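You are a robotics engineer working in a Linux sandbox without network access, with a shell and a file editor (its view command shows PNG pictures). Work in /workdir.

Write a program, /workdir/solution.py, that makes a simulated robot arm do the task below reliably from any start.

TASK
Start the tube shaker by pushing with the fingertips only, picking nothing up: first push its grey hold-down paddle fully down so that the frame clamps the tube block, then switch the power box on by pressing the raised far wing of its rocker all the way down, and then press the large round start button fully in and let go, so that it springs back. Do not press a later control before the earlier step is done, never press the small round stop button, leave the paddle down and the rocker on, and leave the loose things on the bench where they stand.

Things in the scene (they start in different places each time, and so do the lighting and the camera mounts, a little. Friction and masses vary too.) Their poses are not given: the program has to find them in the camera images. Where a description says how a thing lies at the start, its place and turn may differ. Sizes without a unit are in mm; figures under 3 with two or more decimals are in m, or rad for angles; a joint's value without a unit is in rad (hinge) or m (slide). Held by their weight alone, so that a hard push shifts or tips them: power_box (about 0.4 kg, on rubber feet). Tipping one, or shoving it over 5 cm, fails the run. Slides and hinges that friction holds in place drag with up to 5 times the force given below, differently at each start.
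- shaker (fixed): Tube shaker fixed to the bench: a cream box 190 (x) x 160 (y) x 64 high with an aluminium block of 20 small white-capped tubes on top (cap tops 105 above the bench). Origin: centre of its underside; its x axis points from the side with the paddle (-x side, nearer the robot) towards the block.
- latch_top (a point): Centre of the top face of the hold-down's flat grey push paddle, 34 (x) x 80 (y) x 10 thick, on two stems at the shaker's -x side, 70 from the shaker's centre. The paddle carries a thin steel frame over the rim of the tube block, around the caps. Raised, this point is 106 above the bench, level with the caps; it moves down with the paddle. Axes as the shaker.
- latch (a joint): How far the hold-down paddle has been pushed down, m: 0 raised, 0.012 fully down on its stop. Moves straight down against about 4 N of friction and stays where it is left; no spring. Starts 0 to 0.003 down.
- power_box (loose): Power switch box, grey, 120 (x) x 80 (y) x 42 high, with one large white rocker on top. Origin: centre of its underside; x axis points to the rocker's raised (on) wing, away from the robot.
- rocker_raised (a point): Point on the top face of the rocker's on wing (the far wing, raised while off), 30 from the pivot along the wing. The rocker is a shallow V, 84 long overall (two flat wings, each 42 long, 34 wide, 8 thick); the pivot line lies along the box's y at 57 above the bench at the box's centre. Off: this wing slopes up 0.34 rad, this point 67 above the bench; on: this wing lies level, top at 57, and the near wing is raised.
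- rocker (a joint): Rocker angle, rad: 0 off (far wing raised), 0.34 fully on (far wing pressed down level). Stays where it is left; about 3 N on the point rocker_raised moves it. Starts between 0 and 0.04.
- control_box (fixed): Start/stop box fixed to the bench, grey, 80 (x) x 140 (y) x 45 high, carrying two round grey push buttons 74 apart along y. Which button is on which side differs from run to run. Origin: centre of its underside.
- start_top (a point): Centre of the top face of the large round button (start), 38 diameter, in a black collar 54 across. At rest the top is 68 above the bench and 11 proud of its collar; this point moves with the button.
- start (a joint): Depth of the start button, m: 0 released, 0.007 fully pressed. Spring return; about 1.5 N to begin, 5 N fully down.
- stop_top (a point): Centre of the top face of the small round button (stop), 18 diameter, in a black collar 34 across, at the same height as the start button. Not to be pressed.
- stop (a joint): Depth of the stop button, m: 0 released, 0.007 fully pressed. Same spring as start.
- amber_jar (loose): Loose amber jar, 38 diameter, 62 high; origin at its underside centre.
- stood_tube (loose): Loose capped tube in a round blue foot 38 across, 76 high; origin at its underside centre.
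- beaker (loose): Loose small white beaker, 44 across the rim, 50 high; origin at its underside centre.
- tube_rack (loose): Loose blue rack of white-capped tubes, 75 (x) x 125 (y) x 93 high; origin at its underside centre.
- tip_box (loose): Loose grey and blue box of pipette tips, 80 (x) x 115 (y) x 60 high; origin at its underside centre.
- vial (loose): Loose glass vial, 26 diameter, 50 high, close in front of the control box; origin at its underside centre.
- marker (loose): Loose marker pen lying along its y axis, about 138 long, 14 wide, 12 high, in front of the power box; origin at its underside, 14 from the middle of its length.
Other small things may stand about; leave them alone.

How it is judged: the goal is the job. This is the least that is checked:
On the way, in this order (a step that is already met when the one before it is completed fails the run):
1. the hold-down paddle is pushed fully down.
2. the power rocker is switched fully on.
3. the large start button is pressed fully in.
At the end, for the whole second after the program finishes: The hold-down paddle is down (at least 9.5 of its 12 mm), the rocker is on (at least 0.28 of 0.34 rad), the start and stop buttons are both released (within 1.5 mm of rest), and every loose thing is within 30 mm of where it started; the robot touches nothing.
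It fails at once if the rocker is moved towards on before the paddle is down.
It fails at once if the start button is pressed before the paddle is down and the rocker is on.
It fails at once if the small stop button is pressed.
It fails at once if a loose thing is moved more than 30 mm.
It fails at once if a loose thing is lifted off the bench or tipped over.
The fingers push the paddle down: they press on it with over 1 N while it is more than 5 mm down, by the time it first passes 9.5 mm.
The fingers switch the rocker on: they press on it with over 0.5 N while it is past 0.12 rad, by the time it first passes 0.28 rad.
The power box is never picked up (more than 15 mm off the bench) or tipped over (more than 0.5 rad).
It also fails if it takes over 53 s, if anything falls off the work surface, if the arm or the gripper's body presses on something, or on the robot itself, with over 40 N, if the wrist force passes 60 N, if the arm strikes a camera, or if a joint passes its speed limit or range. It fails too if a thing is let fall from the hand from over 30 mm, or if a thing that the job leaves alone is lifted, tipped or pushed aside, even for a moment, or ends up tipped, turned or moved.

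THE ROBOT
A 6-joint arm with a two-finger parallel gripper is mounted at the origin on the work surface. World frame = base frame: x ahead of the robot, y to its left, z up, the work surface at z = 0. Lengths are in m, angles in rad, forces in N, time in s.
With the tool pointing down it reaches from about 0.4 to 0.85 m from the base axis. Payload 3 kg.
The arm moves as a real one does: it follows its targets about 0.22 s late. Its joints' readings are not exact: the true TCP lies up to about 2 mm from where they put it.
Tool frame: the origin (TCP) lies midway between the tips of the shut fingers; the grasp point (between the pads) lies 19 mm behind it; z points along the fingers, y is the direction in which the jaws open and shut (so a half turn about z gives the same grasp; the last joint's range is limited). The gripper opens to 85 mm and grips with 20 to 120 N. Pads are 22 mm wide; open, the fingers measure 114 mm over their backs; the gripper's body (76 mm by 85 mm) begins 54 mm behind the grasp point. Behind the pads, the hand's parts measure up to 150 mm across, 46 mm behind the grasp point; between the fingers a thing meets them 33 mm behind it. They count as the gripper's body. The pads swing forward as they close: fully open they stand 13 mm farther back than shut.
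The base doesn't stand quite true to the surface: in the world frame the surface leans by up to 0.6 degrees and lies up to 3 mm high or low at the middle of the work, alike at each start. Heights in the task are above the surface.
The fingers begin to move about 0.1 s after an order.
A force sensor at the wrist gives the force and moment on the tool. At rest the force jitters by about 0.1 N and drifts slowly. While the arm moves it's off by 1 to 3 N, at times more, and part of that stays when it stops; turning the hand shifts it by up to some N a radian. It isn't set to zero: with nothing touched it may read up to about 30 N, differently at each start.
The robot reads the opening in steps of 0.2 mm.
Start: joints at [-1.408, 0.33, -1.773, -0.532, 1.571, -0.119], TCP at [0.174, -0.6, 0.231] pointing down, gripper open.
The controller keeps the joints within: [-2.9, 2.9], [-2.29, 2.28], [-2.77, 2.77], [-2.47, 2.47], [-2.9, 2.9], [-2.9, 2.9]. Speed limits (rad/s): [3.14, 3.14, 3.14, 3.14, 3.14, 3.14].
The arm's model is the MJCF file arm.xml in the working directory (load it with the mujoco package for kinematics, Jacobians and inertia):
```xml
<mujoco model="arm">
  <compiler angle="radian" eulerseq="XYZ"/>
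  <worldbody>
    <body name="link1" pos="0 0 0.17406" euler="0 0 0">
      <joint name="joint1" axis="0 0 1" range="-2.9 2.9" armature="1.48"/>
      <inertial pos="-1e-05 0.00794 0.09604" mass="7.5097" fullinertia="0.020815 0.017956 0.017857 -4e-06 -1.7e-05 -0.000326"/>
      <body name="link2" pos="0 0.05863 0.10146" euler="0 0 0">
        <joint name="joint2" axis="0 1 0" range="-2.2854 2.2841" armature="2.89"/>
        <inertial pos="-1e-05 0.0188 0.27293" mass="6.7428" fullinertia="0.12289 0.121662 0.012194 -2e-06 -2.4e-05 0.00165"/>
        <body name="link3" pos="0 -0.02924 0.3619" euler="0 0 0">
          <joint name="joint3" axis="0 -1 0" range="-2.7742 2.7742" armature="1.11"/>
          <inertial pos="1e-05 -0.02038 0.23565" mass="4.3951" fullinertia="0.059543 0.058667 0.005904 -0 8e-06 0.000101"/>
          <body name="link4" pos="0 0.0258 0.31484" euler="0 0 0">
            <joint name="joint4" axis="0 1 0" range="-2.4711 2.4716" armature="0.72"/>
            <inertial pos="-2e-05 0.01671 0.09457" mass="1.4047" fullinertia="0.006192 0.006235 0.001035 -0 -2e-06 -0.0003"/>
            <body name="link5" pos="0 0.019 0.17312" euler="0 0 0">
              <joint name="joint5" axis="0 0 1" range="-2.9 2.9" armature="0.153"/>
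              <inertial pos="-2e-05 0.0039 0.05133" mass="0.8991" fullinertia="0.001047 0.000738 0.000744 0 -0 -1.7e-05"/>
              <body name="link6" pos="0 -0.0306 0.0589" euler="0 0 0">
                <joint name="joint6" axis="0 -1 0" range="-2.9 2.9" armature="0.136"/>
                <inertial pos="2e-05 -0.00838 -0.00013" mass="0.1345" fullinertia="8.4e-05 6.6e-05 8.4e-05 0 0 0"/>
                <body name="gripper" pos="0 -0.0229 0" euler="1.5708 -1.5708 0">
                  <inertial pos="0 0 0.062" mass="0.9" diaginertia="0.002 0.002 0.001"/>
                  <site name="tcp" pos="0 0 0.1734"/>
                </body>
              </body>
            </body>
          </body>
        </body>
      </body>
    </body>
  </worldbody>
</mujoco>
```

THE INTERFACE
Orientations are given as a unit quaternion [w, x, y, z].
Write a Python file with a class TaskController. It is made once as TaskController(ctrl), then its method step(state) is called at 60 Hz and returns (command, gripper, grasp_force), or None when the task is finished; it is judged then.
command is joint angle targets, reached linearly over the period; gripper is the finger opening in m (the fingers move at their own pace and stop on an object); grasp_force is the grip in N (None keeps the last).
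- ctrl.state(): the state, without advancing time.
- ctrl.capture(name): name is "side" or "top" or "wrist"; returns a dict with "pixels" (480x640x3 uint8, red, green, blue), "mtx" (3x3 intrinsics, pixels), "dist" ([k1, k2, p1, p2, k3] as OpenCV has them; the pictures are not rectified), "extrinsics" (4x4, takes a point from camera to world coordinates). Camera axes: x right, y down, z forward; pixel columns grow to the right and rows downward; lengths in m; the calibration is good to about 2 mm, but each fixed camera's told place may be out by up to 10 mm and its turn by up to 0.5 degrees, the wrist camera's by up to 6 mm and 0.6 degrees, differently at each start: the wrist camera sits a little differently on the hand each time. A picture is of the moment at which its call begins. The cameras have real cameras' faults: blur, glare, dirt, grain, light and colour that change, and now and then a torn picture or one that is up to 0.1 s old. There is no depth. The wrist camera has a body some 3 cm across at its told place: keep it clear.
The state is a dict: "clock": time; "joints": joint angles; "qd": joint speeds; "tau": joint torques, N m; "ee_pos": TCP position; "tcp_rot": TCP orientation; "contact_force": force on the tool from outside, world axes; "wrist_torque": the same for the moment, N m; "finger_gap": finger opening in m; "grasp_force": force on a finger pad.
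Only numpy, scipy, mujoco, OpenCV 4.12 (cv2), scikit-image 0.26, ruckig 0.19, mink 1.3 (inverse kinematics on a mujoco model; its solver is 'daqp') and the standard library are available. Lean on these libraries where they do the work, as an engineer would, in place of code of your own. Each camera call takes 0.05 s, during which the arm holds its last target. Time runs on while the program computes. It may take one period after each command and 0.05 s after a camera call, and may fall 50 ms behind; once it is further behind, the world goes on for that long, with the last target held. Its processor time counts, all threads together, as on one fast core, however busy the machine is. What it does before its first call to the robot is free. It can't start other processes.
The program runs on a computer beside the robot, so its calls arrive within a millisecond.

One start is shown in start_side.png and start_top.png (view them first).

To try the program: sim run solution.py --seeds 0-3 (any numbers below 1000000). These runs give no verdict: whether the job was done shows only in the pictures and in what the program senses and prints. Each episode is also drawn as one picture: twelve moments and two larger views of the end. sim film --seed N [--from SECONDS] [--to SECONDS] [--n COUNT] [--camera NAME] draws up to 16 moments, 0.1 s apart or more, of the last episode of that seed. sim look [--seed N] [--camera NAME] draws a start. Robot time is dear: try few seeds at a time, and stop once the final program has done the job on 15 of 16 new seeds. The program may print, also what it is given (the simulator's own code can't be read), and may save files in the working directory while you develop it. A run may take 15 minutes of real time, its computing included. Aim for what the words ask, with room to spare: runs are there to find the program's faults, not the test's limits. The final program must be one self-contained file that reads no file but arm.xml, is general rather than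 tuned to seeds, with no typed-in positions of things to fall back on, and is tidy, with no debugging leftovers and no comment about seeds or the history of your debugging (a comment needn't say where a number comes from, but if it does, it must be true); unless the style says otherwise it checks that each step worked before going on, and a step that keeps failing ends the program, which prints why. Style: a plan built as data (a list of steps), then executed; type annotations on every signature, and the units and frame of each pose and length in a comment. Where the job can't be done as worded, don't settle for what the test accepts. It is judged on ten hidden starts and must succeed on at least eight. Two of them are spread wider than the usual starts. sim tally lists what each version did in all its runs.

View /workdir/start_side.png

View /workdir/start_top.png

```bash
cd /workdir; ls -la; cat arm.xml | head -5; sim --help; nproc; python --version
```

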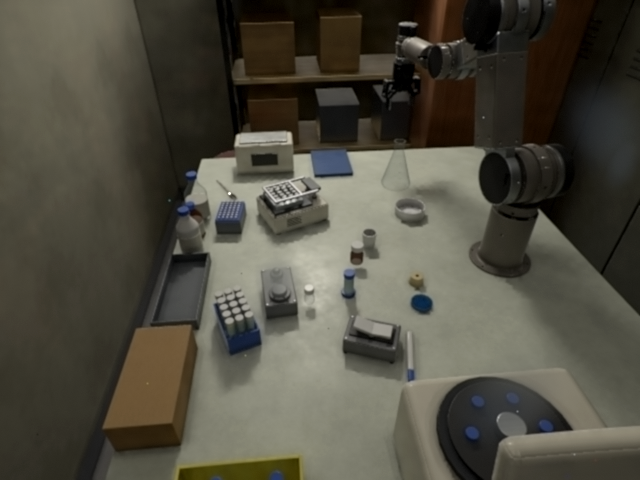

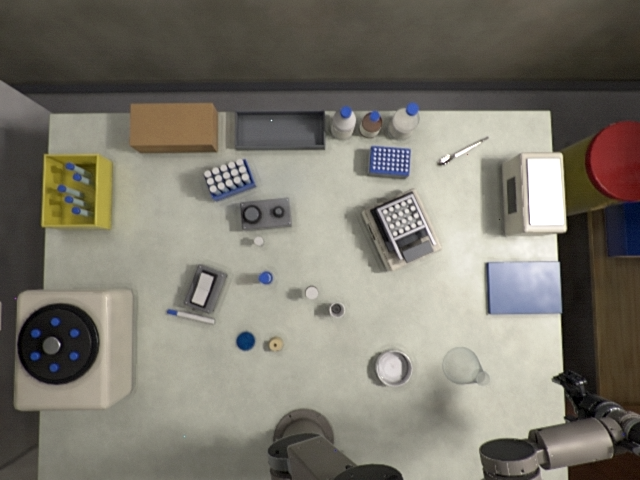

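```text
total 724
drwxr-xr-x  3 agent agent   4096 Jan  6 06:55 .
drwxr-xr-x 23 root  root    4096 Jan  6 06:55 ..
-rw-r--r--  1 agent agent   2090 Jan  1  1970 arm.xml
drwxr-xr-x  2 agent agent   4096 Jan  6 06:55 pics
-rw-r--r--  1 agent agent 321426 Jan  1  1970 start_side.png
-rw-r--r--  1 agent agent 397493 Jan  1  1970 start_top.png
<mujoco model="arm">
  <compiler angle="radian" eulerseq="XYZ"/>
  <worldbody>
    <body name="link1" pos="0 0 0.17406" euler="0 0 0">
      <joint name="joint1" axis="0 0 1" range="-2.9 2.9" armature="1.48"/>
usage: sim [-h] {run,look,film,tally} ...

positional arguments:
  {run,look,film,tally}

options:
  -h, --help            show this help message and exit
4
Python 3.13.15
```

```bash
cd /workdir; sim run --help; sim look --help; sim film --help; sim tally --help; ls pics; for s in 1 2 3; do sim look --seed $s --camera top; done; sim look --seed 1 --camera wrist; ls pics
```

```text
usage: sim run [-h] [--seeds SEEDS] [--film] program

positional arguments:
  program

options:
  -h, --help     show this help message and exit
  --seeds SEEDS
  --film
usage: sim look [-h] [--seed SEED] [--camera CAMERA]

options:
  -h, --help       show this help message and exit
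  --seed SEED
  --camera CAMERA
usage: sim film [-h] [--seed SEED] [--from START] [--to STOP] [--n N]
                [--camera CAMERA]

options:
  -h, --help       show this help message and exit
  --seed SEED
  --from START
  --to STOP
  --n N
  --camera CAMERA
usage: sim tally [-h] [program]

positional arguments:
  program

options:
  -h, --help  show this help message and exit
picture: /workdir/pics/look_1.png
picture: /workdir/pics/look_2.png
picture: /workdir/pics/look_3.png
picture: /workdir/pics/look_4.png
look_1.png
look_2.png
look_3.png
look_4.png
```

View /workdir/pics/look_1.png

View /workdir/pics/look_2.png

View /workdir/pics/look_3.png

View /workdir/pics/look_4.png

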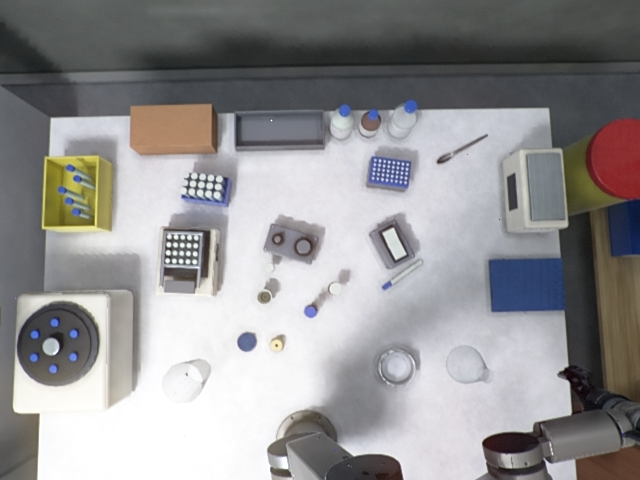

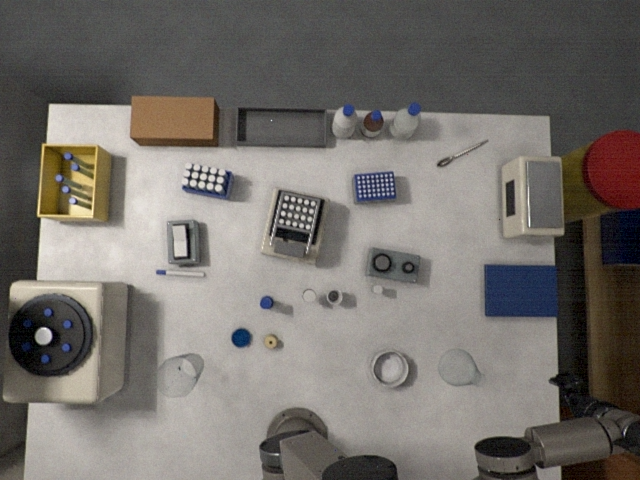

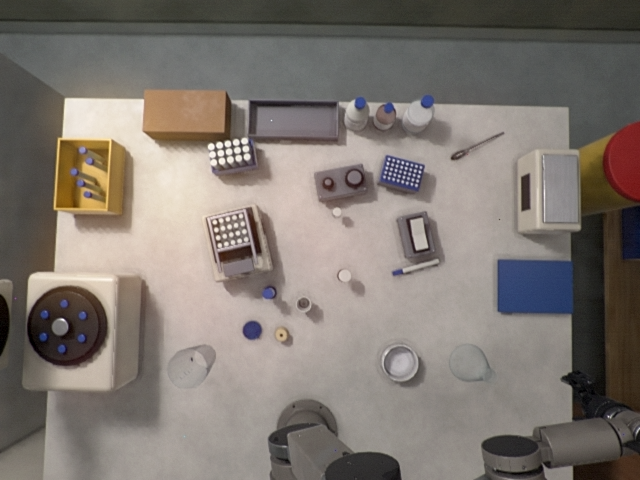

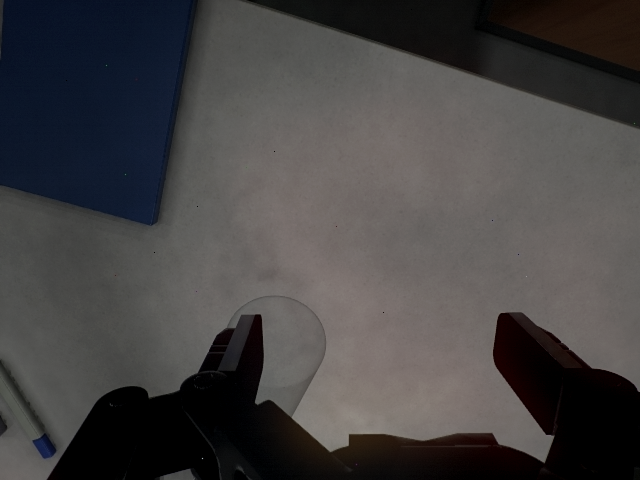

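```bash
mkdir -p /workdir/dev/data; cd /workdir; cat > dev/probe0.py <<'E'
import numpy as np, pickle, time, os
class TaskController:
    def __init__(s, ctrl):
        s.c=ctrl
    def step(s, st):
        d={n:s.c.capture(n) for n in ("top","side","wrist")}
        d['top2']=s.c.capture('top'); d['top3']=s.c.capture('top')
        d['state']=st
        k=len([f for f in os.listdir('dev/data') if f.startswith('p0_')])
        pickle.dump(d,open(f'dev/data/p0_{k}.pkl','wb'))
        np.set_printoptions(precision=4,suppress=True)
        for n in ("top","side","wrist"): print(n,d[n]['mtx'],d[n]['dist'],d[n]['extrinsics'],sep='\n')
        print(st)
        return None
E
sim run dev/probe0.py --seeds 0-1; ls dev/data
```

```text
seed 0: ran (1.55 s)
  peaks (forces smoothed over 0.04 s; joint_speed as a share of its limit): {'wrist_N': 0.02, 'joint_speed': 0.0}
  printed:
    top
    [[436.26   0.   310.1 ]
     [  0.   435.13 241.93]
     [  0.     0.     1.  ]]
    [-0.0514  0.0538 -0.0002  0.0007 -0.0175]
    [[-0.0102 -0.9964  0.0846  0.4526]
     [-0.9999  0.0106  0.0048 -0.0342]
     [-0.0057 -0.0846 -0.9964  1.2292]
     [ 0.      0.      0.      1.    ]]
    side
    [[422.92   0.   319.5 ]
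     [  0.   422.92 239.5 ]
     [  0.     0.     1.  ]]
    [-0.05  0.06  0.    0.    0.  ]
    [[-0.9983  0.0193 -0.0556  0.6116]
     [ 0.0559  0.6087 -0.7915  0.8778]
     [ 0.0185 -0.7932 -0.6087  0.7815]
     [ 0.      0.      0.      1.    ]]
    wrist
    [[393.48   0.   321.21]
     [  0.   393.06 242.27]
     [  0.     0.     1.  ]]
    [-0.0554  0.0592 -0.0007  0.001  -0.0198]
    [[-0.9603 -0.2679 -0.0772  0.217 ]
     [-0.2788  0.9226  0.2666 -0.6608]
     [-0.0003  0.2776 -0.9607  0.3731]
     [ 0.      0.      0.      1.    ]]
    {'clock': 0.0, 'joints': array([-1.4079,  0.3304, -1.7732, -0.5317,  1.5708, -0.119 ]), 'qd': array([ 0.0004, -0.0003, -0.0012, -0.0004, -0.0007,  0.0001]), 'tau': array([ -0.1512, -49.1883,  23.1004,  -5.6656,  -0.0069,   0.0095]), 'ee_pos': array([ 0.1738, -0.6001,  0.2307]), 'tcp_rot': array([-0.0004,  0.7994, -0.6008, -0.0004]), 'contact_force': array([  7.226 ,  14.1733, -23.7585]), 'wrist_torque': array([ 0.4799, -0.0182,  0.1357]), 'grasp_force': 0.0, 'finger_gap': 0.08547}
seed 1: ran (1.55 s)
  peaks (forces smoothed over 0.04 s; joint_speed as a share of its limit): {'wrist_N': 0.02, 'joint_speed': 0.0}
  printed:
    top
    [[436.26   0.   310.1 ]
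     [  0.   435.13 241.93]
     [  0.     0.     1.  ]]
    [-0.0514  0.0538 -0.0002  0.0007 -0.0175]
    [[-0.02   -0.9953  0.0947  0.4301]
     [-0.9997  0.0211  0.0108 -0.0223]
     [-0.0127 -0.0944 -0.9954  1.2471]
     [ 0.      0.      0.      1.    ]]
    side
    [[422.92   0.   319.5 ]
     [  0.   422.92 239.5 ]
     [  0.     0.     1.  ]]
    [-0.05  0.06  0.    0.    0.  ]
    [[-0.996   0.0673 -0.0588  0.6113]
     [ 0.0878  0.6098 -0.7877  0.8916]
     [-0.0172 -0.7897 -0.6133  0.7965]
     [ 0.      0.      0.      1.    ]]
    wrist
    [[393.48   0.   321.21]
     [  0.   393.06 242.27]
     [  0.     0.     1.  ]]
    [-0.0554  0.0592 -0.0007  0.001  -0.0198]
    [[-0.9603 -0.2679 -0.0772  0.217 ]
     [-0.2788  0.9226  0.2666 -0.6608]
     [-0.0003  0.2776 -0.9607  0.3731]
     [ 0.      0.      0.      1.    ]]
    {'clock': 0.0, 'joints': array([-1.4079,  0.3304, -1.7733, -0.5317,  1.5708, -0.119 ]), 'qd': array([-0.0002,  0.0002, -0.001 , -0.0001,  0.001 ,  0.0009]), 'tau': array([ -0.1461, -49.2194,  23.1122,  -5.662 ,   0.0193,   0.0221]), 'ee_pos': array([ 0.1738, -0.6001,  0.2307]), 'tcp_rot': array([-0.0004,  0.7994, -0.6008, -0.0004]), 'contact_force': array([  2.1894, -13.3086,  -6.121 ]), 'wrist_torque': array([ 0.0387, -0.0084,  0.0405]), 'grasp_force': 0.0, 'finger_gap': 0.08547}
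2 run
p0_0.pkl
p0_1.pkl
```

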